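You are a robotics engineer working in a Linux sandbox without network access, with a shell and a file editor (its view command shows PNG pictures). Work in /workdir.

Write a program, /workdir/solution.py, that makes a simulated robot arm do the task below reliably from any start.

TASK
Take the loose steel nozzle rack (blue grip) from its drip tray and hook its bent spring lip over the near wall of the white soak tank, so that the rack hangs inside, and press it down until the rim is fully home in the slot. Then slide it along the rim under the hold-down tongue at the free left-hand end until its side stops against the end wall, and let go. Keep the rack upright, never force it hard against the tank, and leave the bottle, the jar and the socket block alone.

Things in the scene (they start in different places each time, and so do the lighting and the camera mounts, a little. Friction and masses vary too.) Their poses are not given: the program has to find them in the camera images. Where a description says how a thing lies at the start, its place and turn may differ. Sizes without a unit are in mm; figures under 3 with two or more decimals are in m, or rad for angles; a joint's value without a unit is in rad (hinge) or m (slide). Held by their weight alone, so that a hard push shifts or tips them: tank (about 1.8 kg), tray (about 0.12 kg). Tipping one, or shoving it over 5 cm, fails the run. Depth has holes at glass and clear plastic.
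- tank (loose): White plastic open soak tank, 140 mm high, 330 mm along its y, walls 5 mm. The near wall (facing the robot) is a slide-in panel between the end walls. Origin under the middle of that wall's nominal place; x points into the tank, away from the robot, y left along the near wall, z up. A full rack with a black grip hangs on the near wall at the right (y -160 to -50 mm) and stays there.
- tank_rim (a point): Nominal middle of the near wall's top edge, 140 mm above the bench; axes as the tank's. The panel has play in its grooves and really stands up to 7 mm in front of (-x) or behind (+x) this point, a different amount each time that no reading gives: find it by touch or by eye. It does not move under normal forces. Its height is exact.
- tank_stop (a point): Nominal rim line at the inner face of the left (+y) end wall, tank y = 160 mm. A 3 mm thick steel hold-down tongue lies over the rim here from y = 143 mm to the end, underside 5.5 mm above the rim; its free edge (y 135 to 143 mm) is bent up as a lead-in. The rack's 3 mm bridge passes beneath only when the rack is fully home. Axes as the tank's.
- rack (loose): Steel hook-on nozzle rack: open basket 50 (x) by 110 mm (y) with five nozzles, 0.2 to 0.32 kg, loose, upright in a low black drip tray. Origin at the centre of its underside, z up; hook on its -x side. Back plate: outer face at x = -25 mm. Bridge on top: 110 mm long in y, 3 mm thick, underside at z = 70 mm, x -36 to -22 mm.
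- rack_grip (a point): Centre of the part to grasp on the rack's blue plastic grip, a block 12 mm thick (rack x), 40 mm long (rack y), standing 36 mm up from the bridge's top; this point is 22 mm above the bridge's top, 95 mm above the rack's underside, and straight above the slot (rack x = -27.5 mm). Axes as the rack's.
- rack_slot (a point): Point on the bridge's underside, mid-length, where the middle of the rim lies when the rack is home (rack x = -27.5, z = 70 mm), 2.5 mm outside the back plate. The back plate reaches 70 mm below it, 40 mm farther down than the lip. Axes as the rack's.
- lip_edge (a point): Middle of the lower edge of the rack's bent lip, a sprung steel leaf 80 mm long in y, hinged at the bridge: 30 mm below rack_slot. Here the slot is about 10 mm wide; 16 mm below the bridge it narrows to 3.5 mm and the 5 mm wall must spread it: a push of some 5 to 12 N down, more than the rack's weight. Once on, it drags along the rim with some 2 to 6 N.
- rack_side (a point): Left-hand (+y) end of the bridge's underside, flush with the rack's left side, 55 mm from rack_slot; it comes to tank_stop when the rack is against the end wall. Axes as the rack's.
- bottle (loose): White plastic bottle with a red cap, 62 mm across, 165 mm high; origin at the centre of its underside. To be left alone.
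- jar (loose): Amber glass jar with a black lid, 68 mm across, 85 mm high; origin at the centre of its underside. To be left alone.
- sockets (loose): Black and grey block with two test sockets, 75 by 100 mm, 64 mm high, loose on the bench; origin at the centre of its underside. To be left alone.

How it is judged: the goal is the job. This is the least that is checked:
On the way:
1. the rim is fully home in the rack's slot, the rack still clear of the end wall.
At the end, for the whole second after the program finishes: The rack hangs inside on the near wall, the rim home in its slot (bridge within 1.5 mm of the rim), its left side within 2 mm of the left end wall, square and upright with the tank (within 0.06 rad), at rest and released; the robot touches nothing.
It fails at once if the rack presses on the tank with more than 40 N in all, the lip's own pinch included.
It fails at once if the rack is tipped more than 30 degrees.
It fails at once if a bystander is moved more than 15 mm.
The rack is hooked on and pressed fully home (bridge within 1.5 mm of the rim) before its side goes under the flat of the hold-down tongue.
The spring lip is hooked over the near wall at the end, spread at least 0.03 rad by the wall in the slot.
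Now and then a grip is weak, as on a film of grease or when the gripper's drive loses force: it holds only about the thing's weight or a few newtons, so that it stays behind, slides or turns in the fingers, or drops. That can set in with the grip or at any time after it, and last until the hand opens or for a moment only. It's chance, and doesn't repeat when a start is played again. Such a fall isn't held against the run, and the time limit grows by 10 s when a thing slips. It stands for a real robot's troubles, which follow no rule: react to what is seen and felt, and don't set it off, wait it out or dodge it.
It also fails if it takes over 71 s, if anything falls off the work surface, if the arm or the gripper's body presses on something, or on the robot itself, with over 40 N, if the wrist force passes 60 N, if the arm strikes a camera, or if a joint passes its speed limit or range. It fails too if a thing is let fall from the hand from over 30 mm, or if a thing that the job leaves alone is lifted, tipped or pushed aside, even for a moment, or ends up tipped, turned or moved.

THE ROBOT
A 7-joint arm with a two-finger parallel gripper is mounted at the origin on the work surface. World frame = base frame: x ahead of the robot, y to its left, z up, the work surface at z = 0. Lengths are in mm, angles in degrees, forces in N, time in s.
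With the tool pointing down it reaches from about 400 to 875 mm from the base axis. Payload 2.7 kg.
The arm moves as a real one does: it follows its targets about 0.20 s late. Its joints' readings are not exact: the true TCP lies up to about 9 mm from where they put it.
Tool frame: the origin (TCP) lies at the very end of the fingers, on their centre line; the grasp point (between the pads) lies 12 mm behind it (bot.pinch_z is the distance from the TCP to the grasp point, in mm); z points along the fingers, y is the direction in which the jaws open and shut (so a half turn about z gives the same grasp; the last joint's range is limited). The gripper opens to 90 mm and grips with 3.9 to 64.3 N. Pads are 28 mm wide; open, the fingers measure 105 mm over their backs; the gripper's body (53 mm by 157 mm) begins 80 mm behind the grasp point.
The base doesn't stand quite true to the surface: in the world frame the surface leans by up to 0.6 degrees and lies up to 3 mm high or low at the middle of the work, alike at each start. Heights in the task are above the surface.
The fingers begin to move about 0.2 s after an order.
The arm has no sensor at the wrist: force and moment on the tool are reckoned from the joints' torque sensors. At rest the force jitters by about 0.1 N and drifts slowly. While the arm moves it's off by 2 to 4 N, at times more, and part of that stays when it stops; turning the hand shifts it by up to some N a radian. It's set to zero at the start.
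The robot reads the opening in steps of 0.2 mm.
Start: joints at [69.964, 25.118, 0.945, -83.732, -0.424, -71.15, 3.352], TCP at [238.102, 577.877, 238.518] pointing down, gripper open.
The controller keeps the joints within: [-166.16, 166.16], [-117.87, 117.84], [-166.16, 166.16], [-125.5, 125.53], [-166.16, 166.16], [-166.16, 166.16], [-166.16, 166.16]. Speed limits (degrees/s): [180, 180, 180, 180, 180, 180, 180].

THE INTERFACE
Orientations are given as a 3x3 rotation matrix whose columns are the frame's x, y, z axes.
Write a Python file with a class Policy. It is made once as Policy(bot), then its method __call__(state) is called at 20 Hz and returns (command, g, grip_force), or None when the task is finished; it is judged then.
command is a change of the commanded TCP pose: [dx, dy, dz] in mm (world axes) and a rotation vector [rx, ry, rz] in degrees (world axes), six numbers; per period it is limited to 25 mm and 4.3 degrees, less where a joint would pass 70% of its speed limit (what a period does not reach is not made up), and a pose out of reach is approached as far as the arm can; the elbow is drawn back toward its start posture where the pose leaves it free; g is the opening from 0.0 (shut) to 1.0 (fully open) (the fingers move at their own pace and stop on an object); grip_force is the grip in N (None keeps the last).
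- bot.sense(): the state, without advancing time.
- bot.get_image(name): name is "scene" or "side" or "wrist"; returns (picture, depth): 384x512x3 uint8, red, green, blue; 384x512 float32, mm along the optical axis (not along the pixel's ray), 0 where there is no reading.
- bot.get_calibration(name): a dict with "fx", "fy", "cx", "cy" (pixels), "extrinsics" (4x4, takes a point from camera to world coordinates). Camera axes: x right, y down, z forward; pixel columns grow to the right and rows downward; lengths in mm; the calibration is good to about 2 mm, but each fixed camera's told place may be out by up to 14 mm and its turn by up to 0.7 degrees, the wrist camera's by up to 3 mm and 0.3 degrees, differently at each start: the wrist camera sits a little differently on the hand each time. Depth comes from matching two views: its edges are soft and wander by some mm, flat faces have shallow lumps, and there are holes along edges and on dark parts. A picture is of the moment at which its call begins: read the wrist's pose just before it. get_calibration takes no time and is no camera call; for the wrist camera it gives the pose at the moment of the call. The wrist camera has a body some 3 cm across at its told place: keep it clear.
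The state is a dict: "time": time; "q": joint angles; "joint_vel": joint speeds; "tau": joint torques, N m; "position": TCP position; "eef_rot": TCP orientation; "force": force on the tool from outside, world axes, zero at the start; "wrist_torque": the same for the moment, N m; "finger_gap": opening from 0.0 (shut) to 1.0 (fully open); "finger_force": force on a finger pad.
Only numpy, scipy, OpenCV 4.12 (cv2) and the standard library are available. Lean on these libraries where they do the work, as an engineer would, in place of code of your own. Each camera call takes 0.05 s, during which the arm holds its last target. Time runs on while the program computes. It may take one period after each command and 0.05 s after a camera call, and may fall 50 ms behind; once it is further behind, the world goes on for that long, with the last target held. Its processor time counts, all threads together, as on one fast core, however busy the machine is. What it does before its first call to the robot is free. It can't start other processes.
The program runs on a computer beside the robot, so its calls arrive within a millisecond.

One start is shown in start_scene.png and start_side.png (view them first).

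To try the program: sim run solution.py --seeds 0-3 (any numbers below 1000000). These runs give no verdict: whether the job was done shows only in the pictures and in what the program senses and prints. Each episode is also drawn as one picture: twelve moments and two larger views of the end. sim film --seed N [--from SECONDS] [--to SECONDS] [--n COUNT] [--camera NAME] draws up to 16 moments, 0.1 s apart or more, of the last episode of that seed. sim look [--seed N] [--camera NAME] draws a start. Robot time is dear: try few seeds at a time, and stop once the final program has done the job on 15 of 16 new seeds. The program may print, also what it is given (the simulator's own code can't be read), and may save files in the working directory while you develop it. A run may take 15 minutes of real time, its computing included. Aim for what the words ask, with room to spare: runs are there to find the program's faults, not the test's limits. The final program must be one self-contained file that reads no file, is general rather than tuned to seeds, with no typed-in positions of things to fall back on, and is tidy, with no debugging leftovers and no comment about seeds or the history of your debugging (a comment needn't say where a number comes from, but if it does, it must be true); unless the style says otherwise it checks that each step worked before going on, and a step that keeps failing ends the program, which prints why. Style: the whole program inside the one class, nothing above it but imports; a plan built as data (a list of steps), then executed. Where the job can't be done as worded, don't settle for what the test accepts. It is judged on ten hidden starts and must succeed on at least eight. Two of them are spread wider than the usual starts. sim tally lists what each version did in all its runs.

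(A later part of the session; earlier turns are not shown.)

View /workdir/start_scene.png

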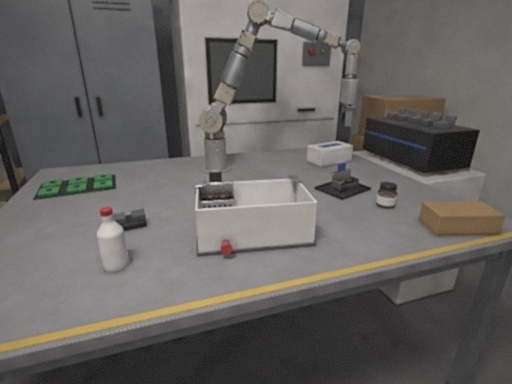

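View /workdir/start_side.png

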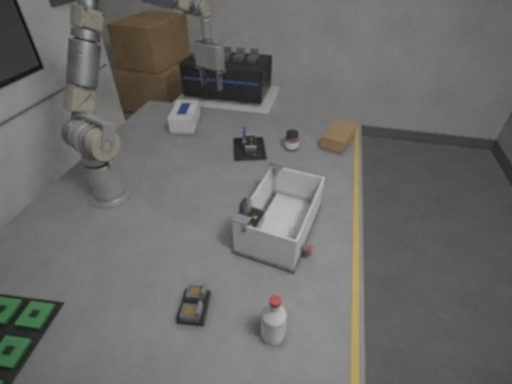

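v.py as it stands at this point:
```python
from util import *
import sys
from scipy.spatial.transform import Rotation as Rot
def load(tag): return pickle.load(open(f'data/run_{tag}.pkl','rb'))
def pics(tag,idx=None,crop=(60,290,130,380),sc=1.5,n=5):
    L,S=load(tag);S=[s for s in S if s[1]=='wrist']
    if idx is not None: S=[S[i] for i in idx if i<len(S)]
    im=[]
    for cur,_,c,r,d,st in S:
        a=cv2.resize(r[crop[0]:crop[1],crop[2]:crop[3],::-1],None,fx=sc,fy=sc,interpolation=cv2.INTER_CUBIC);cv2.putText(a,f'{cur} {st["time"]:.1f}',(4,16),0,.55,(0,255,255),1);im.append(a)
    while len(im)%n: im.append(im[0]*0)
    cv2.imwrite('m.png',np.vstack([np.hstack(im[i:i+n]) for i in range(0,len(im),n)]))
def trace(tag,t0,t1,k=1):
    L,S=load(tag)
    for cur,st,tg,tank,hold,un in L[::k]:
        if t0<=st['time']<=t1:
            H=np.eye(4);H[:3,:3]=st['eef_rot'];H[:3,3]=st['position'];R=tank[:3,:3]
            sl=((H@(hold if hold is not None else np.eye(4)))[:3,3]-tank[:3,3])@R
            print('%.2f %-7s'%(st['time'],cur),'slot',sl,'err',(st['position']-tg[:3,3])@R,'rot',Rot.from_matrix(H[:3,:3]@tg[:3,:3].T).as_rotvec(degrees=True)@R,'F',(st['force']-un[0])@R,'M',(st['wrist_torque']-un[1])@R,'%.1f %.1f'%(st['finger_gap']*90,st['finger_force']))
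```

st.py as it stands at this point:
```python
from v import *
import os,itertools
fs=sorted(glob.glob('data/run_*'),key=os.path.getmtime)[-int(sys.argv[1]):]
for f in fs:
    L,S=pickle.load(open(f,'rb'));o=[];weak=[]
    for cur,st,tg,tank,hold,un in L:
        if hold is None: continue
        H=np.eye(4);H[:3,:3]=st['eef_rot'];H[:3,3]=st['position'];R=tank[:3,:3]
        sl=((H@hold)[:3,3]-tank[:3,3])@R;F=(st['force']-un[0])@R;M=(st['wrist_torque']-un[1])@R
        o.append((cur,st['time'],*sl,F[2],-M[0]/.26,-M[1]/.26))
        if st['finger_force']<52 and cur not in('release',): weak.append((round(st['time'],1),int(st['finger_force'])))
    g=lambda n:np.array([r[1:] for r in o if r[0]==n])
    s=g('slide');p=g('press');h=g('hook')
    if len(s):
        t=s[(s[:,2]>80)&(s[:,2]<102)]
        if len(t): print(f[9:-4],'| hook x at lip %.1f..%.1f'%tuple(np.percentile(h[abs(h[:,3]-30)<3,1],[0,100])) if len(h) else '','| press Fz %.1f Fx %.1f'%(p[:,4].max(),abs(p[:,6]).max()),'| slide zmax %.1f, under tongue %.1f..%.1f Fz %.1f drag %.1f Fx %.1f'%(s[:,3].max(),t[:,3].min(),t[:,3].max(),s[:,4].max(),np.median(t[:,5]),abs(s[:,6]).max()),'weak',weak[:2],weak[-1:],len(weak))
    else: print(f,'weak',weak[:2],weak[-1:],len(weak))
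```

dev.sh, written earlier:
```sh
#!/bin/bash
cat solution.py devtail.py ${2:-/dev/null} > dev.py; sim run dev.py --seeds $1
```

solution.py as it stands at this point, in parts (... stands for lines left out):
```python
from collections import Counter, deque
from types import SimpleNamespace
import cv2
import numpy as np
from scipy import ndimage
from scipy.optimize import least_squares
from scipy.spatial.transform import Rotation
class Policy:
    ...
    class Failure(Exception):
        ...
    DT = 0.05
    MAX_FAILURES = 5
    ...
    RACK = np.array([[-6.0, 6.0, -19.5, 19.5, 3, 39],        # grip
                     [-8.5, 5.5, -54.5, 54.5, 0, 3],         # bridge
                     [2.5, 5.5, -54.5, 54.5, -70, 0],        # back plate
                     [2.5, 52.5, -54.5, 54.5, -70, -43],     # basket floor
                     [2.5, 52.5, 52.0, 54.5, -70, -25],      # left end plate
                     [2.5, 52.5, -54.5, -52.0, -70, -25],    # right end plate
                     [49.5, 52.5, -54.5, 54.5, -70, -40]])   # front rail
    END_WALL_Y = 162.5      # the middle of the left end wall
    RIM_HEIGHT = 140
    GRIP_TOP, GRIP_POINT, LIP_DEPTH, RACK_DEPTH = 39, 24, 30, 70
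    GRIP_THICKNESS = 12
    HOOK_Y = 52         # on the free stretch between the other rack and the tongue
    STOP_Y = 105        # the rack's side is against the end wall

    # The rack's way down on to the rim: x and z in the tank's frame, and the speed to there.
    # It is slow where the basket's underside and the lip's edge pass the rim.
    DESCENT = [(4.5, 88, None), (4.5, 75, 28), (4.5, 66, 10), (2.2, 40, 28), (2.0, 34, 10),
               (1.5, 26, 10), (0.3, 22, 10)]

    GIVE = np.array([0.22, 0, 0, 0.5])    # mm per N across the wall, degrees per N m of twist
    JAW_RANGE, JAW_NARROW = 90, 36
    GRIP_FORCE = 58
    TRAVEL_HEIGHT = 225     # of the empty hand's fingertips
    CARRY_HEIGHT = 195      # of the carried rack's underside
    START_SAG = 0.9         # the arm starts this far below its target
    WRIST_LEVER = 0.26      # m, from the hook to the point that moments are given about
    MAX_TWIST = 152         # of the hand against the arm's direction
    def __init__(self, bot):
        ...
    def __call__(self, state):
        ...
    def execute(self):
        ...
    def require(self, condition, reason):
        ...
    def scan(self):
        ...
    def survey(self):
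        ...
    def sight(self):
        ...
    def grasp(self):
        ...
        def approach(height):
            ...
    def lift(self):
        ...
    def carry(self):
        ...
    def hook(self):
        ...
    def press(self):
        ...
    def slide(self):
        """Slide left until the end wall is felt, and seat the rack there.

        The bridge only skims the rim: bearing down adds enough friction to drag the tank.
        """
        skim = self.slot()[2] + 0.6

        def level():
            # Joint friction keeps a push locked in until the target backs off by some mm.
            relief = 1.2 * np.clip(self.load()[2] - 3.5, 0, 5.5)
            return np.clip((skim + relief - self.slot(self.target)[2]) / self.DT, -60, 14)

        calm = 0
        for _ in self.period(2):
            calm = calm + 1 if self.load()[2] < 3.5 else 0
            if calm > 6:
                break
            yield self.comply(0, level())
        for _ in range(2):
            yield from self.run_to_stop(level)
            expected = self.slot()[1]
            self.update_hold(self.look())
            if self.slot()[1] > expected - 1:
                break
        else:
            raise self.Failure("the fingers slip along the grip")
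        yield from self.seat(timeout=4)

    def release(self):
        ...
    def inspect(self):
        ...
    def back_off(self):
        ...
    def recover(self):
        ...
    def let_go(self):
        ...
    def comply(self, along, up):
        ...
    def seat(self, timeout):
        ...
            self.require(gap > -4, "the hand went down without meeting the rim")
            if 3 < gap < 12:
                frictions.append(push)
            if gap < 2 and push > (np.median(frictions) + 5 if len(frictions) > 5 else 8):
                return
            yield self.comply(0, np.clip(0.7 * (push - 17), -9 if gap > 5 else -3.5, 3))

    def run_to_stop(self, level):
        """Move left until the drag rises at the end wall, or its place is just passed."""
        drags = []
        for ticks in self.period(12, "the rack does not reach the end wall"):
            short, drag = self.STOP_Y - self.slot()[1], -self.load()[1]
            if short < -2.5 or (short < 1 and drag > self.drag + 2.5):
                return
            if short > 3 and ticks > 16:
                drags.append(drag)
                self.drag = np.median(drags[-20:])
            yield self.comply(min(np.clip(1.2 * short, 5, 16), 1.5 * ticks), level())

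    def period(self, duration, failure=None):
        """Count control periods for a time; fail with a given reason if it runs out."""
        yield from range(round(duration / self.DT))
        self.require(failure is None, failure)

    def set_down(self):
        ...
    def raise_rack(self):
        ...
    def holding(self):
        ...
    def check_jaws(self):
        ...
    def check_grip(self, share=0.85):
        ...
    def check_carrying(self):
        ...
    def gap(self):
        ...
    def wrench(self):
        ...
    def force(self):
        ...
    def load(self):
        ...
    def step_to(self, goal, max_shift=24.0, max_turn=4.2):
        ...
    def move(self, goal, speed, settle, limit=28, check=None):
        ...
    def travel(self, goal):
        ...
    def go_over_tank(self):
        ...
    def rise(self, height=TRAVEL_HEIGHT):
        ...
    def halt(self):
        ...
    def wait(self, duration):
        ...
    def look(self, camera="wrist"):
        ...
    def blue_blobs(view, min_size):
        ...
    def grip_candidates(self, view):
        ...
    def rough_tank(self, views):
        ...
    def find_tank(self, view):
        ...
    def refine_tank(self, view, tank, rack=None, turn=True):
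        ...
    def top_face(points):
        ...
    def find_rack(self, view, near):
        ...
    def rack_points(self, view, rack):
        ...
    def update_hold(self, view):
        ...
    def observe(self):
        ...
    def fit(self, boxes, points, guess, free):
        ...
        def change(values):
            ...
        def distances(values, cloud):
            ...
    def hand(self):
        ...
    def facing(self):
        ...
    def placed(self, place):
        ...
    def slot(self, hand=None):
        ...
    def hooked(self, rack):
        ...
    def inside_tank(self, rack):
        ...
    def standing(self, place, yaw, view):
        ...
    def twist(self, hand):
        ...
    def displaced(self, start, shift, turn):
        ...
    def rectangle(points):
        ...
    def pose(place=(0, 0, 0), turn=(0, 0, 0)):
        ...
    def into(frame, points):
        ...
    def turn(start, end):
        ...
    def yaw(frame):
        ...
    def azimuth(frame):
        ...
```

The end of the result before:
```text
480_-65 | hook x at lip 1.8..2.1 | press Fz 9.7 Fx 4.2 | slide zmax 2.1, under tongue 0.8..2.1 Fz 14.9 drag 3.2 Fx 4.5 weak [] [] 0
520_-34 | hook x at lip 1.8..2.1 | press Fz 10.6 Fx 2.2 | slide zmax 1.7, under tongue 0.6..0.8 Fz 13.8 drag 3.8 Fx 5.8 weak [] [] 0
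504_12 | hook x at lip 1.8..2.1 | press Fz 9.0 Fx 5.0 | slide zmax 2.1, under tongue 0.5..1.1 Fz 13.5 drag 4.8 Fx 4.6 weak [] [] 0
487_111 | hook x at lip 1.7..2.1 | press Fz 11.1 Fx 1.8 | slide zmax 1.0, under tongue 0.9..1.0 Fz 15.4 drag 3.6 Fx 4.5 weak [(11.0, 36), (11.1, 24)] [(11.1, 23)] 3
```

```bash
cd /workdir; python3 -c "
from v import *
trace('480_-65',20.6,27.8,3);print();trace('504_12',20,24,3)" | cut -c1-150
```

```text
20.70 press   slot [-0.66 52.38 -0.14] err [0.7  0.36 1.42] rot [ 0.09 -0.02  0.01] F [-3.6   0.61  7.91] M [-0.05  0.76 -0.17] 11.9 58.0
20.90 slide   slot [-0.72 52.58  0.05] err [ 0.99  0.38 -0.74] rot [ 0.1  -0.03  0.01] F [-4.6   0.75 14.63] M [-0.08  0.97 -0.16] 11.9 58.0
21.05 slide   slot [-0.73 52.56  0.05] err [ 1.17  0.36 -2.83] rot [ 0.08 -0.03  0.02] F [-5.3   1.08 14.78] M [ 0.02  1.12 -0.16] 11.9 58.0
21.20 slide   slot [-0.72 52.56  0.05] err [ 1.36  0.37 -4.93] rot [ 0.07 -0.03  0.02] F [-5.7   1.09 14.87] M [ 0.06  1.18 -0.14] 11.9 58.0
21.35 slide   slot [-0.75 52.55  0.07] err [ 0.71  0.36 -7.02] rot [ 0.04 -0.01  0.04] F [-1.08  1.14 10.67] M [ 0.09  0.18 -0.17] 11.9 58.0
21.50 slide   slot [-0.8  52.53  0.09] err [-0.24  0.35 -5.12] rot [0.01 0.01 0.07] F [3.53 0.86 6.64] M [ 0.08 -0.79 -0.18] 11.9 58.0
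21.65 slide   slot [-1.93 52.25  0.15] err [-1.78  0.07 -0.52] rot [-0.01  0.23 -0.06] F [ 3.59  0.85 -3.43] M [ 0.08 -1.11  0.09] 11.9 58.0
21.80 slide   slot [-1.91 52.25  0.15] err [-1.59  0.07 -0.53] rot [ 0.01  0.24 -0.08] F [ 1.95  1.35 -1.07] M [ 0.19 -0.77  0.1 ] 11.9 58.0
21.95 slide   slot [-1.85 52.22  0.17] err [-1.44 -0.19 -0.51] rot [0.02 0.24 0.03] F [ 1.21  1.73 -3.22] M [ 0.24 -0.55 -0.04] 11.9 58.0
22.10 slide   slot [-1.83 52.24  0.18] err [-1.39 -1.07 -0.5 ] rot [0.02 0.24 0.07] F [ 1.2   1.8  -2.91] M [ 0.26 -0.53 -0.07] 11.9 58.0
22.25 slide   slot [-1.79 52.23  0.2 ] err [-1.34 -2.65 -0.48] rot [0.02 0.24 0.06] F [ 0.91  1.41 -4.  ] M [ 0.19 -0.43 -0.05] 11.9 58.0
22.40 slide   slot [-1.6  52.22  0.28] err [-0.79 -4.89 -0.39] rot [ 0.02  0.21 -0.18] F [-0.79  0.42 -3.09] M [0.04 0.1  0.13] 11.9 58.0
22.55 slide   slot [-1.31 53.07  0.26] err [-0.34 -6.45 -0.42] rot [ 0.03  0.17 -0.33] F [-1.24 -2.32 -1.18] M [-0.71  0.15  0.12] 11.9 58.0
22.70 slide   slot [-1.06 55.97  0.21] err [-0.21 -5.95 -0.46] rot [ 0.06  0.1  -0.15] F [-0.13 -1.75 -1.03] M [-0.78  0.01 -0.25] 11.9 58.0
22.85 slide   slot [-0.94 59.84  0.36] err [ 0.14 -4.48 -0.32] rot [ 0.09  0.07 -0.04] F [-1.22 -2.17 -1.09] M [-0.77  0.31 -0.28] 11.9 58.0
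23.00 slide   slot [-1.   63.14  0.41] err [ 0.13 -3.59 -0.26] rot [ 0.11  0.06 -0.03] F [-1.6  -2.98  0.08] M [-0.78  0.32 -0.23] 11.9 58.0
23.15 slide   slot [-1.03 65.88  0.49] err [ 0.08 -3.26 -0.19] rot [ 0.12  0.04 -0.01] F [-1.31 -2.57  0.04] M [-0.75  0.25 -0.26] 11.9 58.0
23.30 slide   slot [-1.05 68.41  0.56] err [ 0.02 -3.13 -0.11] rot [ 0.14  0.03 -0.01] F [-0.98 -3.16 -1.02] M [-0.87  0.19 -0.25] 11.9 58.0
23.45 slide   slot [-1.06 70.94  0.65] err [ 0.15 -3.   -0.02] rot [ 0.16  0.01 -0.05] F [-2.52 -2.77 -1.53] M [-0.85  0.4  -0.17] 11.9 58.0
23.60 slide   slot [-1.03 72.99  0.77] err [ 0.26 -3.34  0.1 ] rot [ 0.11 -0.01 -0.01] F [-2.32 -2.9  -2.24] M [-0.92  0.38 -0.2 ] 11.9 58.0
23.75 slide   slot [-1.02 75.33  0.89] err [ 0.15 -3.41  0.21] rot [ 0.11 -0.03  0.04] F [-0.89 -3.   -1.85] M [-0.91  0.22 -0.28] 11.9 58.0
23.90 slide   slot [-1.02 77.83  1.03] err [ 0.26 -3.3   0.35] rot [ 0.12 -0.05  0.03] F [-1.85 -2.64 -2.71] M [-0.86  0.39 -0.22] 11.9 58.0
24.05 slide   slot [-1.02 80.31  1.16] err [ 0.45 -3.23  0.48] rot [ 0.13 -0.07 -0.02] F [-3.03 -3.27 -2.98] M [-0.95  0.54 -0.13] 11.9 58.0
24.20 slide   slot [-1.01 82.72  1.32] err [ 0.51 -3.22  0.64] rot [ 0.13 -0.1   0.02] F [-2.26 -2.3  -2.46] M [-0.77  0.52 -0.22] 11.9 58.0
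24.35 slide   slot [-1.01 85.07  1.46] err [ 0.62 -3.27  0.79] rot [ 0.14 -0.12  0.02] F [-2.78 -2.2  -1.92] M [-0.75  0.62 -0.18] 11.9 58.0
24.50 slide   slot [-1.01 87.48  1.62] err [ 0.67 -3.26  0.94] rot [ 0.14 -0.15 -0.02] F [-2.96 -3.44 -2.35] M [-0.91  0.61 -0.12] 11.9 58.0
24.65 slide   slot [-1.   89.9   1.81] err [ 0.83 -3.24  1.13] rot [ 0.15 -0.18 -0.01] F [-3.73 -3.12 -1.57] M [-0.82  0.75 -0.09] 11.9 58.0
24.80 slide   slot [-1.01 92.3   1.98] err [ 0.87 -3.2   1.31] rot [ 0.15 -0.21  0.  ] F [-2.94 -3.62 -1.  ] M [-0.84  0.68 -0.13] 11.9 58.0
24.95 slide   slot [-1.01 94.7   1.99] err [ 0.88 -2.8   1.31] rot [ 0.16 -0.22  0.04] F [-2.02 -3.44  0.79] M [-0.77  0.68 -0.18] 11.9 58.0
25.10 slide   slot [-1.01 96.88  1.32] err [ 1.   -2.2   0.64] rot [ 0.14 -0.16  0.01] F [-2.38 -3.98  1.41] M [-0.81  0.71 -0.13] 11.9 58.0
25.25 slide   slot [-1.03 98.52  0.94] err [ 0.91 -1.82  0.27] rot [ 0.12 -0.13  0.02] F [-1.8  -3.72  1.23] M [-0.82  0.54 -0.15] 11.9 58.0
25.40 slide   slot [-1.03 99.93  0.78] err [ 0.9  -1.41  0.11] rot [ 0.11 -0.13  0.02] F [-1.2  -3.65  1.9 ] M [-0.75  0.49 -0.16] 11.9 58.0
25.55 slide   slot [ -1.07 101.01   0.8 ] err [ 0.74 -1.11  0.13] rot [ 0.1 -0.1  0. ] F [-0.51 -4.27  2.31] M [-0.85  0.29 -0.13] 11.9 58.0
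25.70 slide   slot [ -1.07 101.92   0.84] err [ 0.65 -0.95  0.16] rot [ 0.1  -0.08  0.  ] F [ 0.2  -4.49  2.15] M [-0.92  0.15 -0.13] 11.9 58.0
25.85 slide   slot [ -1.09 102.73   0.85] err [ 0.57 -0.89  0.17] rot [ 0.09 -0.07  0.01] F [ 0.53 -4.71  1.9 ] M [-0.98  0.06 -0.13] 11.9 58.0
26.00 slide   slot [ -1.08 103.53   0.85] err [ 0.53 -0.84  0.17] rot [ 0.09 -0.07  0.03] F [ 0.44 -4.7   1.57] M [-0.99  0.03 -0.14] 11.9 58.0
26.15 slide   slot [ -1.1  104.32   0.81] err [ 0.47 -0.8   0.14] rot [ 0.08 -0.05  0.04] F [ 0.26 -4.73  1.46] M [-1.03 -0.03 -0.12] 11.9 58.0
26.30 slide   slot [ -1.09 105.13   0.8 ] err [ 0.44 -0.74  0.12] rot [ 0.08 -0.05  0.05] F [ 0.24 -4.67  0.97] M [-1.07 -0.07 -0.14] 11.9 58.0
26.45 slide   slot [ -1.1  105.88   0.78] err [ 0.39 -0.73  0.1 ] rot [ 0.08 -0.04  0.07] F [ 0.61 -4.46  1.11] M [-1.02 -0.14 -0.15] 11.9 58.0
26.60 slide   slot [ -1.11 106.67   0.75] err [ 0.29 -0.7   0.07] rot [ 0.07 -0.04  0.08] F [ 1.13 -4.5   1.1 ] M [-1.04 -0.2  -0.17] 11.9 58.0
26.75 slide   slot [ -1.13 107.35   0.74] err [ 0.18 -0.76  0.06] rot [ 0.07 -0.02  0.1 ] F [ 1.45 -5.21  0.98] M [-1.22 -0.28 -0.22] 11.9 58.0
26.95 slide   slot [ -0.87 108.24   0.71] err [0.19 0.09 0.59] rot [ 0.06 -0.01  0.11] F [ 1.29 -5.63  1.62] M [-1.3  -0.22 -0.3 ] 11.9 58.0
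27.10 slide   slot [ -0.85 108.54   0.7 ] err [0.28 0.39 1.1 ] rot [ 0.06 -0.    0.11] F [ 0.76 -6.38  3.85] M [-1.46 -0.13 -0.3 ] 11.9 58.0
27.25 slide   slot [ -0.84 108.66   0.66] err [0.28 0.5  1.59] rot [0.05 0.   0.11] F [ 0.9  -6.93  5.92] M [-1.59 -0.13 -0.31] 11.9 58.0
27.40 slide   slot [ -0.85 108.73   0.54] err [0.18 0.58 1.99] rot [0.04 0.01 0.14] F [ 1.34 -7.29  7.19] M [-1.68 -0.24 -0.34] 11.9 58.0
27.55 slide   slot [ -0.88 108.82   0.26] err [-0.03  0.68  2.24] rot [0.04 0.03 0.15] F [ 2.04 -7.32  7.5 ] M [-1.65 -0.44 -0.32] 11.9 58.0
27.70 release slot [ -0.83 108.46  12.46] err [-0.2   0.73  2.33] rot [0.02 0.07 0.17] F [ 0.5  -8.01 10.32] M [-1.75 -0.12 -0.33] 11.9 58.0

20.01 slide   slot [-0.56 53.04  0.06] err [ 1.01  0.36 -0.66] rot [ 0.1  -0.03  0.04] F [-5.13 -0.41 12.92] M [-0.01  0.92 -0.14] 11.9 58.0
20.16 slide   slot [-0.55 53.03  0.06] err [ 1.17  0.35 -2.76] rot [ 0.09 -0.03  0.03] F [-5.44 -0.37 13.13] M [-0.01  1.01 -0.11] 11.9 58.0
20.31 slide   slot [-0.54 53.04  0.07] err [ 1.34  0.36 -4.85] rot [ 0.08 -0.03  0.03] F [-5.87 -0.49 13.45] M [-0.01  1.08 -0.11] 11.9 58.0
20.46 slide   slot [-0.56 53.04  0.07] err [ 0.79  0.37 -6.95] rot [ 0.06 -0.02  0.04] F [-1.57  0.04 10.06] M [ 0.12  0.19 -0.11] 11.9 58.0
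20.61 slide   slot [-0.67 53.02  0.08] err [-0.16  0.35 -5.82] rot [0.04 0.01 0.08] F [2.05 0.27 7.4 ] M [ 0.24 -0.73 -0.16] 11.9 58.0
20.76 slide   slot [-1.46 52.8   0.16] err [-1.49  0.14 -0.51] rot [ 0.02  0.18 -0.  ] F [ 2.92 -0.2  -2.04] M [ 0.18 -1.12  0.03] 11.9 58.1
20.91 slide   slot [-1.58 52.79  0.14] err [-1.51  0.13 -0.53] rot [ 0.03  0.21 -0.04] F [ 1.77  0.27 -0.13] M [ 0.23 -0.92  0.04] 11.9 58.1
21.06 slide   slot [-1.5  52.77  0.16] err [-1.29  0.03 -0.51] rot [ 0.04  0.21 -0.04] F [ 0.77  0.04 -2.21] M [ 0.2  -0.61  0.01] 11.9 58.1
21.21 slide   slot [-1.48 52.79  0.16] err [-1.21 -0.63 -0.51] rot [ 0.04  0.21 -0.04] F [ 0.66 -0.13 -1.65] M [ 0.17 -0.57  0.02] 11.9 58.1
21.36 slide   slot [-1.47 52.8   0.16] err [-1.27 -1.97 -0.51] rot [ 0.04  0.21 -0.03] F [ 0.7  -1.13 -1.82] M [-0.05 -0.58  0.02] 11.9 58.1
21.51 slide   slot [-1.35 52.95  0.26] err [-0.87 -3.84 -0.41] rot [ 0.04  0.21 -0.02] F [-0.81 -2.61 -2.69] M [-0.55 -0.18 -0.02] 11.9 58.0
21.66 slide   slot [-1.17 53.14  0.34] err [-0.49 -6.04 -0.33] rot [ 0.01  0.19 -0.25] F [-1.25 -2.84 -2.42] M [-0.61 -0.01  0.15] 11.9 58.0
21.81 slide   slot [-0.71 55.15  0.57] err [ 0.07 -6.44 -0.1 ] rot [ 0.04  0.11 -0.18] F [-2.09 -4.56 -0.72] M [-1.08  0.23 -0.27] 11.9 58.0
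21.96 slide   slot [-0.74 58.65  0.84] err [ 0.28 -5.34  0.17] rot [ 0.07  0.06 -0.1 ] F [-2.6  -3.8  -0.99] M [-0.91  0.42 -0.32] 11.9 58.0
22.11 slide   slot [-0.78 62.33  0.93] err [ 0.43 -4.07  0.26] rot [ 0.1   0.   -0.02] F [-3.68 -2.74 -0.76] M [-0.74  0.58 -0.34] 11.9 58.0
22.26 slide   slot [-0.8  65.1   1.11] err [ 0.35 -3.69  0.43] rot [ 0.08 -0.04  0.06] F [-3.01 -3.28 -0.41] M [-0.82  0.46 -0.42] 11.9 58.0
22.41 slide   slot [-0.79 67.74  1.34] err [ 0.52 -3.46  0.66] rot [ 0.11 -0.08  0.09] F [-4.03 -3.59 -0.74] M [-0.86  0.69 -0.54] 11.9 58.0
22.56 slide   slot [-0.8  70.28  1.56] err [ 0.73 -3.32  0.88] rot [ 0.13 -0.11  0.09] F [-4.29 -3.81 -1.4 ] M [-0.84  0.82 -0.54] 11.9 58.0
22.71 slide   slot [-0.79 72.7   1.78] err [ 0.93 -3.3   1.1 ] rot [ 0.13 -0.15 -0.02] F [-3.72 -3.07 -2.67] M [-0.57  0.97 -0.3 ] 11.9 58.0
22.86 slide   slot [-0.78 74.95  1.99] err [ 0.88 -3.46  1.31] rot [ 0.13 -0.19 -0.03] F [-3.16 -2.89 -2.24] M [-0.58  0.82 -0.27] 11.9 58.0
23.01 slide   slot [-0.77 77.48  1.84] err [ 0.96 -3.33  1.16] rot [ 0.14 -0.19  0.07] F [-3.67 -3.42 -0.1 ] M [-0.79  0.78 -0.38] 11.9 58.0
23.16 slide   slot [-0.8  79.94  1.2 ] err [ 0.84 -3.26  0.52] rot [ 0.14 -0.15  0.05] F [-2.57 -4.28 -0.36] M [-0.92  0.56 -0.35] 11.9 58.0
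23.31 slide   slot [-0.8  82.42  0.8 ] err [ 0.78 -3.19  0.12] rot [ 0.14 -0.12  0.1 ] F [-2.99 -5.49 -0.28] M [-1.14  0.52 -0.52] 11.9 58.0
23.46 slide   slot [-0.8  84.75  0.56] err [ 0.86 -3.25 -0.12] rot [ 0.11 -0.12  0.09] F [-2.81 -5.07  0.15] M [-1.14  0.5  -0.41] 11.9 58.0
23.61 slide   slot [-0.8  87.21  0.57] err [ 0.93 -3.19 -0.11] rot [ 0.12 -0.12  0.03] F [-2.53 -5.46 -0.24] M [-1.19  0.37 -0.37] 11.9 58.0
23.76 slide   slot [-0.82 89.37  0.79] err [ 0.68 -3.43  0.11] rot [ 0.1  -0.11  0.01] F [-1.9  -5.86 -0.63] M [-1.23  0.26 -0.34] 11.9 58.0
23.91 slide   slot [-0.82 91.6   0.85] err [ 0.72 -3.59  0.17] rot [ 0.08 -0.09 -0.  ] F [-1.22 -5.93 -1.34] M [-1.16  0.27 -0.3 ] 11.9 58.0
```

```bash
cd /workdir; python3 - <<'E'
exec(open('ed.py').read())
cut('        skim = self.slot()[2] + 0.6','        calm = 0','''        home = self.slot()[2]
''')
rep('''            yield self.comply(0, level())
''','''            yield self.comply(0, self.skim(home))
''')
rep('self.run_to_stop(level)','self.run_to_stop(home)')
cut('    def run_to_stop','    def period','''    def skim(self, home):
        """The upward speed that keeps the bridge just above home, its height on the rim."""
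        wanted = home + self.SKIM
        # Joint friction keeps a push, or a rise, locked in until the target backs well off.
        relief = 1.2 * np.clip(self.load()[2] - 3.5, 0, 5.5)
        dip = 1.5 * np.clip(self.slot()[2] - wanted, 0, 1.5)
        return np.clip((wanted + relief - dip - self.slot(self.target)[2]) / self.DT, -60, 14)

    def run_to_stop(self, home):
        """Move left until the drag rises at the end wall, or its place is just passed."""
        drags, speed = [], 0.0
        for ticks in self.period(12, "the rack does not reach the end wall"):
            _, y, z = self.slot()
            short, drag = self.STOP_Y - y, -self.load()[1]
            if short < -1.3 or (short < 1 and drag > self.drag + 2.5):
                return
            if short > 3 and ticks > 16:
                drags.append(drag)
                self.drag = np.median(drags[-20:])
            riding_high = z - home > 1.1 and self.TONGUE_Y - 16 < y < self.TONGUE_Y
            speed = min(0 if riding_high else np.clip(1.2 * short, 5, 16), speed + 1.5)
            yield self.comply(speed, self.skim(home))

''')
rep('''    STOP_Y = 105 ''','''    TONGUE_Y = 88       # the rack's side goes under the flat of the tongue
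    STOP_Y = 105 ''')
rep('''    GIVE = np''','''    SKIM = 0.45         # the bridge's height above the rim while sliding
    GIVE = np''')
save()
E
cat > brief.sh <<'E'
#!/bin/bash
./dev.sh $1 $2 > last.log; grep -v -E '^\s+\[|drawn|printed' last.log | sed 's/peaks.*limit): //'
E
chmod +x brief.sh; ./brief.sh 10-17; python3 st.py 8
```

```text
seed 10: ran (32.7 s, 0.05 s of it while the program computed)
  {'wrist_N': 18.58, 'joint_speed': 0.29}
      tag 570_-59
    The rack hangs 0.1 mm above the rim and 0.3 mm from the end wall.
seed 11: ran (33.04 s, 0.09 s of it while the program computed)
  {'wrist_N': 18.92, 'joint_speed': 0.25}
      tag 564_-13
    The rack hangs 0.4 mm above the rim and -0.3 mm from the end wall.
seed 12: ran (32.13 s, 0.13 s of it while the program computed)
  {'wrist_N': 10.84, 'joint_speed': 0.31}
      tag 583_-34
    The rack hangs 0.2 mm above the rim and -0.6 mm from the end wall.
seed 13: ran (31.91 s, 0.26 s of it while the program computed)
  {'wrist_N': 10.87, 'joint_speed': 0.35}
      tag 570_38
    The rack hangs 0.5 mm above the rim and 0.3 mm from the end wall.
seed 14: ran (30.62 s, 0.27 s of it while the program computed)
  {'wrist_N': 12.15, 'joint_speed': 0.37}
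      tag 592_103
    The rack hangs 0.1 mm above the rim and -0.9 mm from the end wall.
seed 15: ran (36.83 s, 0.17 s of it while the program computed)
  {'wrist_N': 12.26, 'joint_speed': 0.29}
      tag 468_-25
    10.1 s: lift failed: the grip has gone weak
    The rack hangs 0.2 mm above the rim and 0.3 mm from the end wall.
seed 16: ran (30.41 s, 0.21 s of it while the program computed)
  {'wrist_N': 10.84, 'joint_speed': 0.34}
      tag 546_-25
    The rack hangs 0.2 mm above the rim and -0.1 mm from the end wall.
seed 17: ran (42.89 s, 0.34 s of it while the program computed)
  {'wrist_N': 14.73, 'joint_speed': 0.35}
      tag 535_-75
    31.1 s: inspect failed: the rack is 0.2 mm above home and 4.0 mm from the stop
    The rack hangs 0.2 mm above the rim and -0.8 mm from the end wall.
8 run
583_-34 | hook x at lip 1.8..2.1 | press Fz 12.2 Fx 4.4 | slide zmax 1.2, under tongue 0.4..0.6 Fz 14.1 drag 4.7 Fx 3.9 weak [] [] 0
570_38 | hook x at lip 1.8..2.1 | press Fz 8.3 Fx 1.2 | slide zmax 1.1, under tongue 0.6..0.7 Fz 12.9 drag 4.1 Fx 4.5 weak [] [] 0
570_-59 | hook x at lip 1.7..2.1 | press Fz 10.1 Fx 2.1 | slide zmax 1.1, under tongue 0.5..0.7 Fz 14.9 drag 3.6 Fx 3.9 weak [] [] 0
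564_-13 | hook x at lip 1.7..2.1 | press Fz 9.6 Fx 2.1 | slide zmax 1.2, under tongue 0.6..0.7 Fz 14.3 drag 3.5 Fx 5.0 weak [] [] 0
546_-25 | hook x at lip 1.8..2.1 | press Fz 7.6 Fx 4.7 | slide zmax 1.1, under tongue 0.1..0.4 Fz 10.0 drag 3.2 Fx 4.4 weak [] [] 0
592_103 | hook x at lip 1.9..2.2 | press Fz 9.6 Fx 3.3 | slide zmax 1.1, under tongue 0.3..1.1 Fz 13.4 drag 2.8 Fx 4.6 weak [] [] 0
468_-25 | hook x at lip 1.7..2.1 | press Fz 7.0 Fx 1.5 | slide zmax 0.6, under tongue 0.4..0.6 Fz 8.4 drag 2.3 Fx 3.5 weak [(9.8, 47), (9.9, 46)] [(11.1, 46)] 25
535_-75 | hook x at lip 1.8..2.1 | press Fz 8.0 Fx 4.4 | slide zmax 1.1, under tongue 0.0..1.1 Fz 13.0 drag 0.8 Fx 6.2 weak [] [] 0
```

```bash
cd /workdir; sed -n '/seed 17: ran/,$p' last.log; python3 -c "
from v import *
trace('535_-75',20,29,4)" | cut -c1-150
```

```text
seed 17: ran (42.89 s, 0.34 s of it while the program computed)
  peaks (forces smoothed over 0.04 s; joint_speed as a share of its limit): {'wrist_N': 14.73, 'joint_speed': 0.35}
  printed:
      [0.1] scan tank [535.93 -75.13 140.     0.     0.    -3.72] side 1 sites [[370.0, 359.0, 96.0], [53.0, 609.0, 97.0]]
      tag 535_-75
      [3.2] survey tank [546.37 -70.65 140.77   0.44   0.41  -3.71] side 1 sites [[370.0, 359.0, 96.0], [53.0, 609.0, 97.0]]
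      [5.4] sight rack [358.73 366.1   76.8    0.34   0.46  23.33]
      [9.1] grasp hold [  0.51   0.09 -11.84   0.03  -0.     0.  ] slot [-216.32  422.42  -68.44] load [0.38 0.59 2.31 0.1 ] gap 11.9 ff 58
      [10.9] lift hold [  0.5   -0.01 -11.72  -0.04  -0.     0.  ] slot [-217.91  426.8   101.89] load [-2.52  0.26 -5.3  -0.18] gap 11.9 ff 58
      [13.8] carry hold [  0.35   0.02 -11.74  -0.05  -0.     0.  ] slot [ 3.46 52.07 87.91] load [-1.95 -1.22 -5.81  0.1 ] gap 11.9 ff 58
      [18.1] hook hold [  0.35   0.02 -11.74  -0.05  -0.     0.  ] slot [ 0.35 52.29 23.45] load [-2.48 -0.29  1.56  0.06] gap 11.9 ff 58
      [21.4] press hold [  0.47  -0.05 -11.75  -0.13  -0.     0.  ] slot [-0.45 52.8   0.01] load [-2.89  0.63  7.85 -0.12] gap 11.9 ff 58
      [29.1] slide hold [  0.36  -0.18 -11.77  -0.11  -0.     0.  ] slot [ -1.53 109.03  -0.29] load [-6.32 -1.71 10.06 -0.45] gap 11.9 ff 58
      [29.7] release
      [31.1] inspect rel [  0.69 100.94   0.21   0.     0.02   0.11] tank [545.39 -62.48 140.76   0.43   0.41  -4.59]
    31.1 s: inspect failed: the rack is 0.2 mm above home and 4.0 mm from the stop
      [32.1] sight rack [552.3   38.32 141.21   0.41   0.46  -4.39]
      [35.3] grasp hold [  0.29  -0.57 -12.46  -0.06   0.     0.  ] slot [ -0.98 100.91  -0.08] load [ 0.44  0.1  -0.07  0.12] gap 11.9 ff 58
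      [35.9] press hold [  0.21  -0.57 -12.44  -0.06   0.     0.  ] slot [ -1.04 100.62   0.06] load [-2.7   0.27  9.44  0.08] gap 11.9 ff 58
      [39.4] slide hold [  0.41  -0.47 -12.44  -0.22   0.    -0.  ] slot [  0.76 107.08   0.04] load [-5.16 -3.46  9.57 -0.24] gap 11.9 ff 58
      [40.0] release
    The rack hangs 0.2 mm above the rim and -0.8 mm from the end wall.
      [41.4] inspect rel [  0.08 105.     0.16   0.01   0.02  -0.1 ] tank [546.54 -60.46 140.73   0.43   0.41  -5.  ]
seed 10 drawn, picture: /workdir/pics/film_30_10.png
seed 11 drawn, picture: /workdir/pics/film_30_11.png
seed 12 drawn, picture: /workdir/pics/film_30_12.png
seed 13 drawn, picture: /workdir/pics/film_30_13.png
seed 14 drawn, picture: /workdir/pics/film_30_14.png
seed 15 drawn, picture: /workdir/pics/film_30_15.png
seed 16 drawn, picture: /workdir/pics/film_30_16.png
seed 17 drawn, picture: /workdir/pics/film_30_17.png
8 run
20.12 press   slot [-0.99 52.41  6.25] err [0.45 0.39 2.26] rot [ 0.09 -0.05  0.07] F [-3.54 -0.68  1.17] M [ 0.2   0.69 -0.21] 11.9 58.0
20.32 press   slot [-1.   52.4   4.44] err [0.5  0.38 1.7 ] rot [ 0.09 -0.04  0.04] F [-2.9  -0.94  1.22] M [ 0.26  0.75 -0.2 ] 11.9 58.0
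20.52 press   slot [-1.   52.41  3.07] err [0.56 0.39 1.04] rot [ 0.09 -0.04  0.01] F [-2.54 -0.87  1.26] M [ 0.24  0.66 -0.16] 11.9 58.0
20.73 press   slot [-1.01 52.38  2.31] err [0.54 0.36 0.98] rot [ 0.09 -0.05 -0.03] F [-1.88 -0.29  1.48] M [ 0.13  0.58 -0.05] 11.9 58.0
20.93 press   slot [-1.02 52.38  1.61] err [0.45 0.37 0.98] rot [ 0.1  -0.05 -0.02] F [-1.45 -0.21  1.97] M [ 0.09  0.42 -0.05] 11.9 58.0
21.12 press   slot [-1.   52.4   0.88] err [0.54 0.38 0.95] rot [ 0.1  -0.05 -0.03] F [-0.79 -0.18  2.02] M [ 0.08  0.43 -0.03] 11.9 58.0
21.32 press   slot [-1.01 52.4   0.48] err [0.7  0.39 1.25] rot [ 0.09 -0.05  0.05] F [-1.12  0.03  5.34] M [ 0.14  0.61 -0.11] 11.9 58.0
21.57 slide   slot [-0.45 52.8  -0.01] err [ 1.14  0.39 -0.73] rot [ 0.08 -0.06  0.03] F [-2.33  0.23 11.23] M [ 0.24  0.98 -0.09] 11.9 58.0
21.77 slide   slot [-0.46 52.81 -0.03] err [ 1.37  0.39 -3.54] rot [ 0.08 -0.05  0.03] F [-2.97  0.35 11.86] M [ 0.24  1.11 -0.08] 11.9 58.0
21.98 slide   slot [-0.47 52.81 -0.02] err [ 1.28  0.4  -6.34] rot [ 0.06 -0.04  0.04] F [-0.92  0.29 10.43] M [ 0.28  0.69 -0.1 ] 11.9 58.0
22.18 slide   slot [-0.55 52.79 -0.02] err [ 0.1   0.39 -4.87] rot [ 0.05 -0.01  0.06] F [3.91 0.18 6.85] M [ 0.29 -0.56 -0.1 ] 11.9 58.0
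22.38 slide   slot [-0.51 52.79  0.  ] err [ 0.27  0.38 -4.03] rot [0.05 0.   0.06] F [2.27 0.23 6.31] M [ 0.3  -0.17 -0.1 ] 11.9 58.0
22.57 slide   slot [-0.51 52.79 -0.01] err [ 0.43  0.38 -5.44] rot [0.06 0.01 0.04] F [1.6  0.2  7.76] M [ 0.25 -0.02 -0.07] 11.9 58.0
22.77 slide   slot [-0.53 52.8  -0.02] err [ 0.27  0.38 -5.52] rot [0.07 0.01 0.03] F [2.27 0.07 7.89] M [ 0.2  -0.18 -0.07] 11.9 58.0
22.98 slide   slot [-0.52 52.79 -0.01] err [ 0.18  0.38 -5.93] rot [0.05 0.02 0.08] F [2.17 0.17 8.12] M [ 0.31 -0.23 -0.14] 11.9 58.0
23.18 slide   slot [-0.55 52.78  0.02] err [-0.19  0.37 -0.76] rot [0.05 0.05 0.08] F [ 4.69 -0.59  1.31] M [ 0.27 -0.77 -0.13] 11.9 58.0
23.38 slide   slot [-1.21 52.7   0.04] err [-0.68  0.29 -0.42] rot [ 0.06  0.17 -0.03] F [ 3.37 -0.13  1.27] M [ 0.23 -0.36  0.07] 11.9 58.0
23.57 slide   slot [-1.2  52.69  0.03] err [-0.59 -0.17 -0.43] rot [ 0.06  0.17 -0.04] F [ 2.77 -0.02  2.37] M [ 0.22 -0.21  0.08] 11.9 58.0
23.77 slide   slot [-1.21 52.7   0.02] err [-0.57 -1.81 -0.44] rot [ 0.06  0.17 -0.03] F [ 2.61 -1.06  2.49] M [ 0.04 -0.16  0.05] 11.9 58.0
23.98 slide   slot [-1.18 52.71  0.02] err [-0.44 -4.62 -0.44] rot [ 0.04  0.17 -0.16] F [ 0.69 -2.54  3.92] M [-0.23  0.13  0.17] 11.9 58.0
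24.18 slide   slot [-1.01 53.45  0.07] err [-0.03 -7.07 -0.39] rot [ 0.    0.14 -0.34] F [ 0.14 -3.76 -0.66] M [-0.4   0.28  0.12] 11.9 58.0
24.38 slide   slot [-0.85 58.48  0.31] err [ 0.18 -5.25 -0.15] rot [0.05 0.08 0.08] F [-0.32 -4.33  0.  ] M [-0.35  0.3  -0.47] 11.9 58.0
24.57 slide   slot [-0.87 63.06  0.52] err [ 0.59 -3.87  0.15] rot [0.06 0.04 0.09] F [ 0.04 -4.62  0.03] M [-0.17  0.75 -0.46] 11.9 58.0
24.77 slide   slot [-0.86 66.85  0.81] err [ 1.04 -3.29  0.87] rot [ 0.08 -0.01 -0.05] F [ 0.14 -3.36  0.49] M [-0.31  1.2  -0.18] 11.9 58.0
24.98 slide   slot [-0.67 70.02  0.56] err [ 1.18 -3.32  0.25] rot [ 0.11 -0.12  0.01] F [ 1.91 -4.11  0.63] M [-0.4   0.85 -0.29] 11.9 58.0
25.18 slide   slot [-0.71 73.08  0.5 ] err [ 0.81 -3.46  0.1 ] rot [ 0.13 -0.15 -0.03] F [ 3.67 -4.36  0.49] M [-0.55  0.4  -0.23] 11.9 58.0
25.38 slide   slot [-0.82 76.32  0.46] err [ 0.49 -3.43 -0.  ] rot [ 0.15 -0.15 -0.07] F [ 4.1  -4.51  0.44] M [-0.64  0.19 -0.18] 11.9 58.0
25.57 slide   slot [-1.02 79.64  0.39] err [ 0.55 -3.31 -0.07] rot [ 0.15 -0.14 -0.02] F [ 4.31 -4.12  0.11] M [-0.64  0.38 -0.25] 11.9 58.0
25.77 slide   slot [-1.19 82.63  0.37] err [ 0.32 -3.52 -0.09] rot [ 0.11 -0.14  0.11] F [ 3.39 -4.82 -0.7 ] M [-0.47  0.37 -0.44] 11.9 58.0
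25.98 slide   slot [-2.18 85.82  0.34] err [-0.59 -3.52 -0.12] rot [ 0.11 -0.01  0.08] F [ 3.53 -5.47 -0.65] M [-0.35  0.36 -0.5 ] 11.9 58.0
26.18 slide   slot [-2.71 89.08  0.45] err [-0.96 -3.47 -0.01] rot [0.11 0.05 0.08] F [ 2.4  -5.38 -1.24] M [-0.23  0.45 -0.57] 11.9 58.0
26.38 slide   slot [-2.69 92.66  0.82] err [-0.22 -3.02  0.91] rot [0.13 0.05 0.01] F [ 1.92 -5.   -2.06] M [-0.12  1.18 -0.44] 11.9 58.0
26.57 slide   slot [-2.72 95.2   0.93] err [-0.39 -3.03  1.17] rot [0.07 0.03 0.03] F [ 3.43 -4.97 -2.2 ] M [-0.28  0.82 -0.42] 11.9 58.0
26.77 slide   slot [-2.69 97.84  1.07] err [-0.26 -2.36  1.51] rot [0.07 0.01 0.1 ] F [ 2.58 -5.25 -0.66] M [-0.15  0.93 -0.48] 11.9 58.0
26.98 slide   slot [ -2.68 100.     0.29] err [-0.13 -1.58 -0.17] rot [0.06 0.06 0.05] F [ 2.98 -5.2  -0.34] M [-0.14  0.94 -0.43] 11.9 58.0
27.18 slide   slot [ -2.71 101.46   0.13] err [-0.14 -1.14 -0.33] rot [0.06 0.04 0.02] F [ 3.7  -5.15 -0.77] M [-0.26  0.79 -0.31] 11.9 58.0
27.38 slide   slot [ -2.67 102.72   0.2 ] err [ 0.31 -0.88 -0.26] rot [0.07 0.03 0.06] F [ 1.72 -4.86 -0.99] M [-0.11  1.16 -0.35] 11.9 58.0
27.57 slide   slot [ -2.68 103.82   0.24] err [ 0.19 -0.79 -0.22] rot [0.06 0.02 0.07] F [ 2.3  -4.8  -0.69] M [-0.23  0.85 -0.32] 11.9 58.0
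27.77 slide   slot [ -2.69 104.86   0.32] err [ 0.26 -0.74 -0.15] rot [0.07 0.01 0.07] F [ 2.16 -4.89 -0.62] M [-0.22  0.83 -0.32] 11.9 58.0
27.98 slide   slot [ -2.7  105.92   0.4 ] err [ 0.31 -0.68 -0.07] rot [ 0.07 -0.    0.08] F [ 2.44 -5.06 -0.58] M [-0.21  0.82 -0.33] 11.9 58.0
28.23 slide   slot [ -2.8  107.     0.47] err [0.26 0.28 0.55] rot [ 0.07 -0.02  0.1 ] F [ 1.94 -5.05 -0.69] M [-0.22  0.66 -0.34] 11.9 58.0
28.43 slide   slot [ -2.79 107.38   0.47] err [0.34 0.65 1.25] rot [ 0.07 -0.03  0.13] F [ 1.23 -4.86 -0.22] M [-0.18  0.8  -0.31] 11.9 58.0
28.62 slide   slot [ -2.76 107.91  -0.08] err [0.91 1.19 1.4 ] rot [ 0.08 -0.01  0.13] F [-0.67 -3.49  1.07] M [-0.1   1.19 -0.26] 11.9 58.0
28.82 slide   slot [ -2.21 108.52  -0.22] err [1.9  1.78 1.96] rot [ 0.15 -0.1   0.18] F [-2.31 -3.34  4.13] M [-0.26  1.45 -0.41] 11.9 58.0
```

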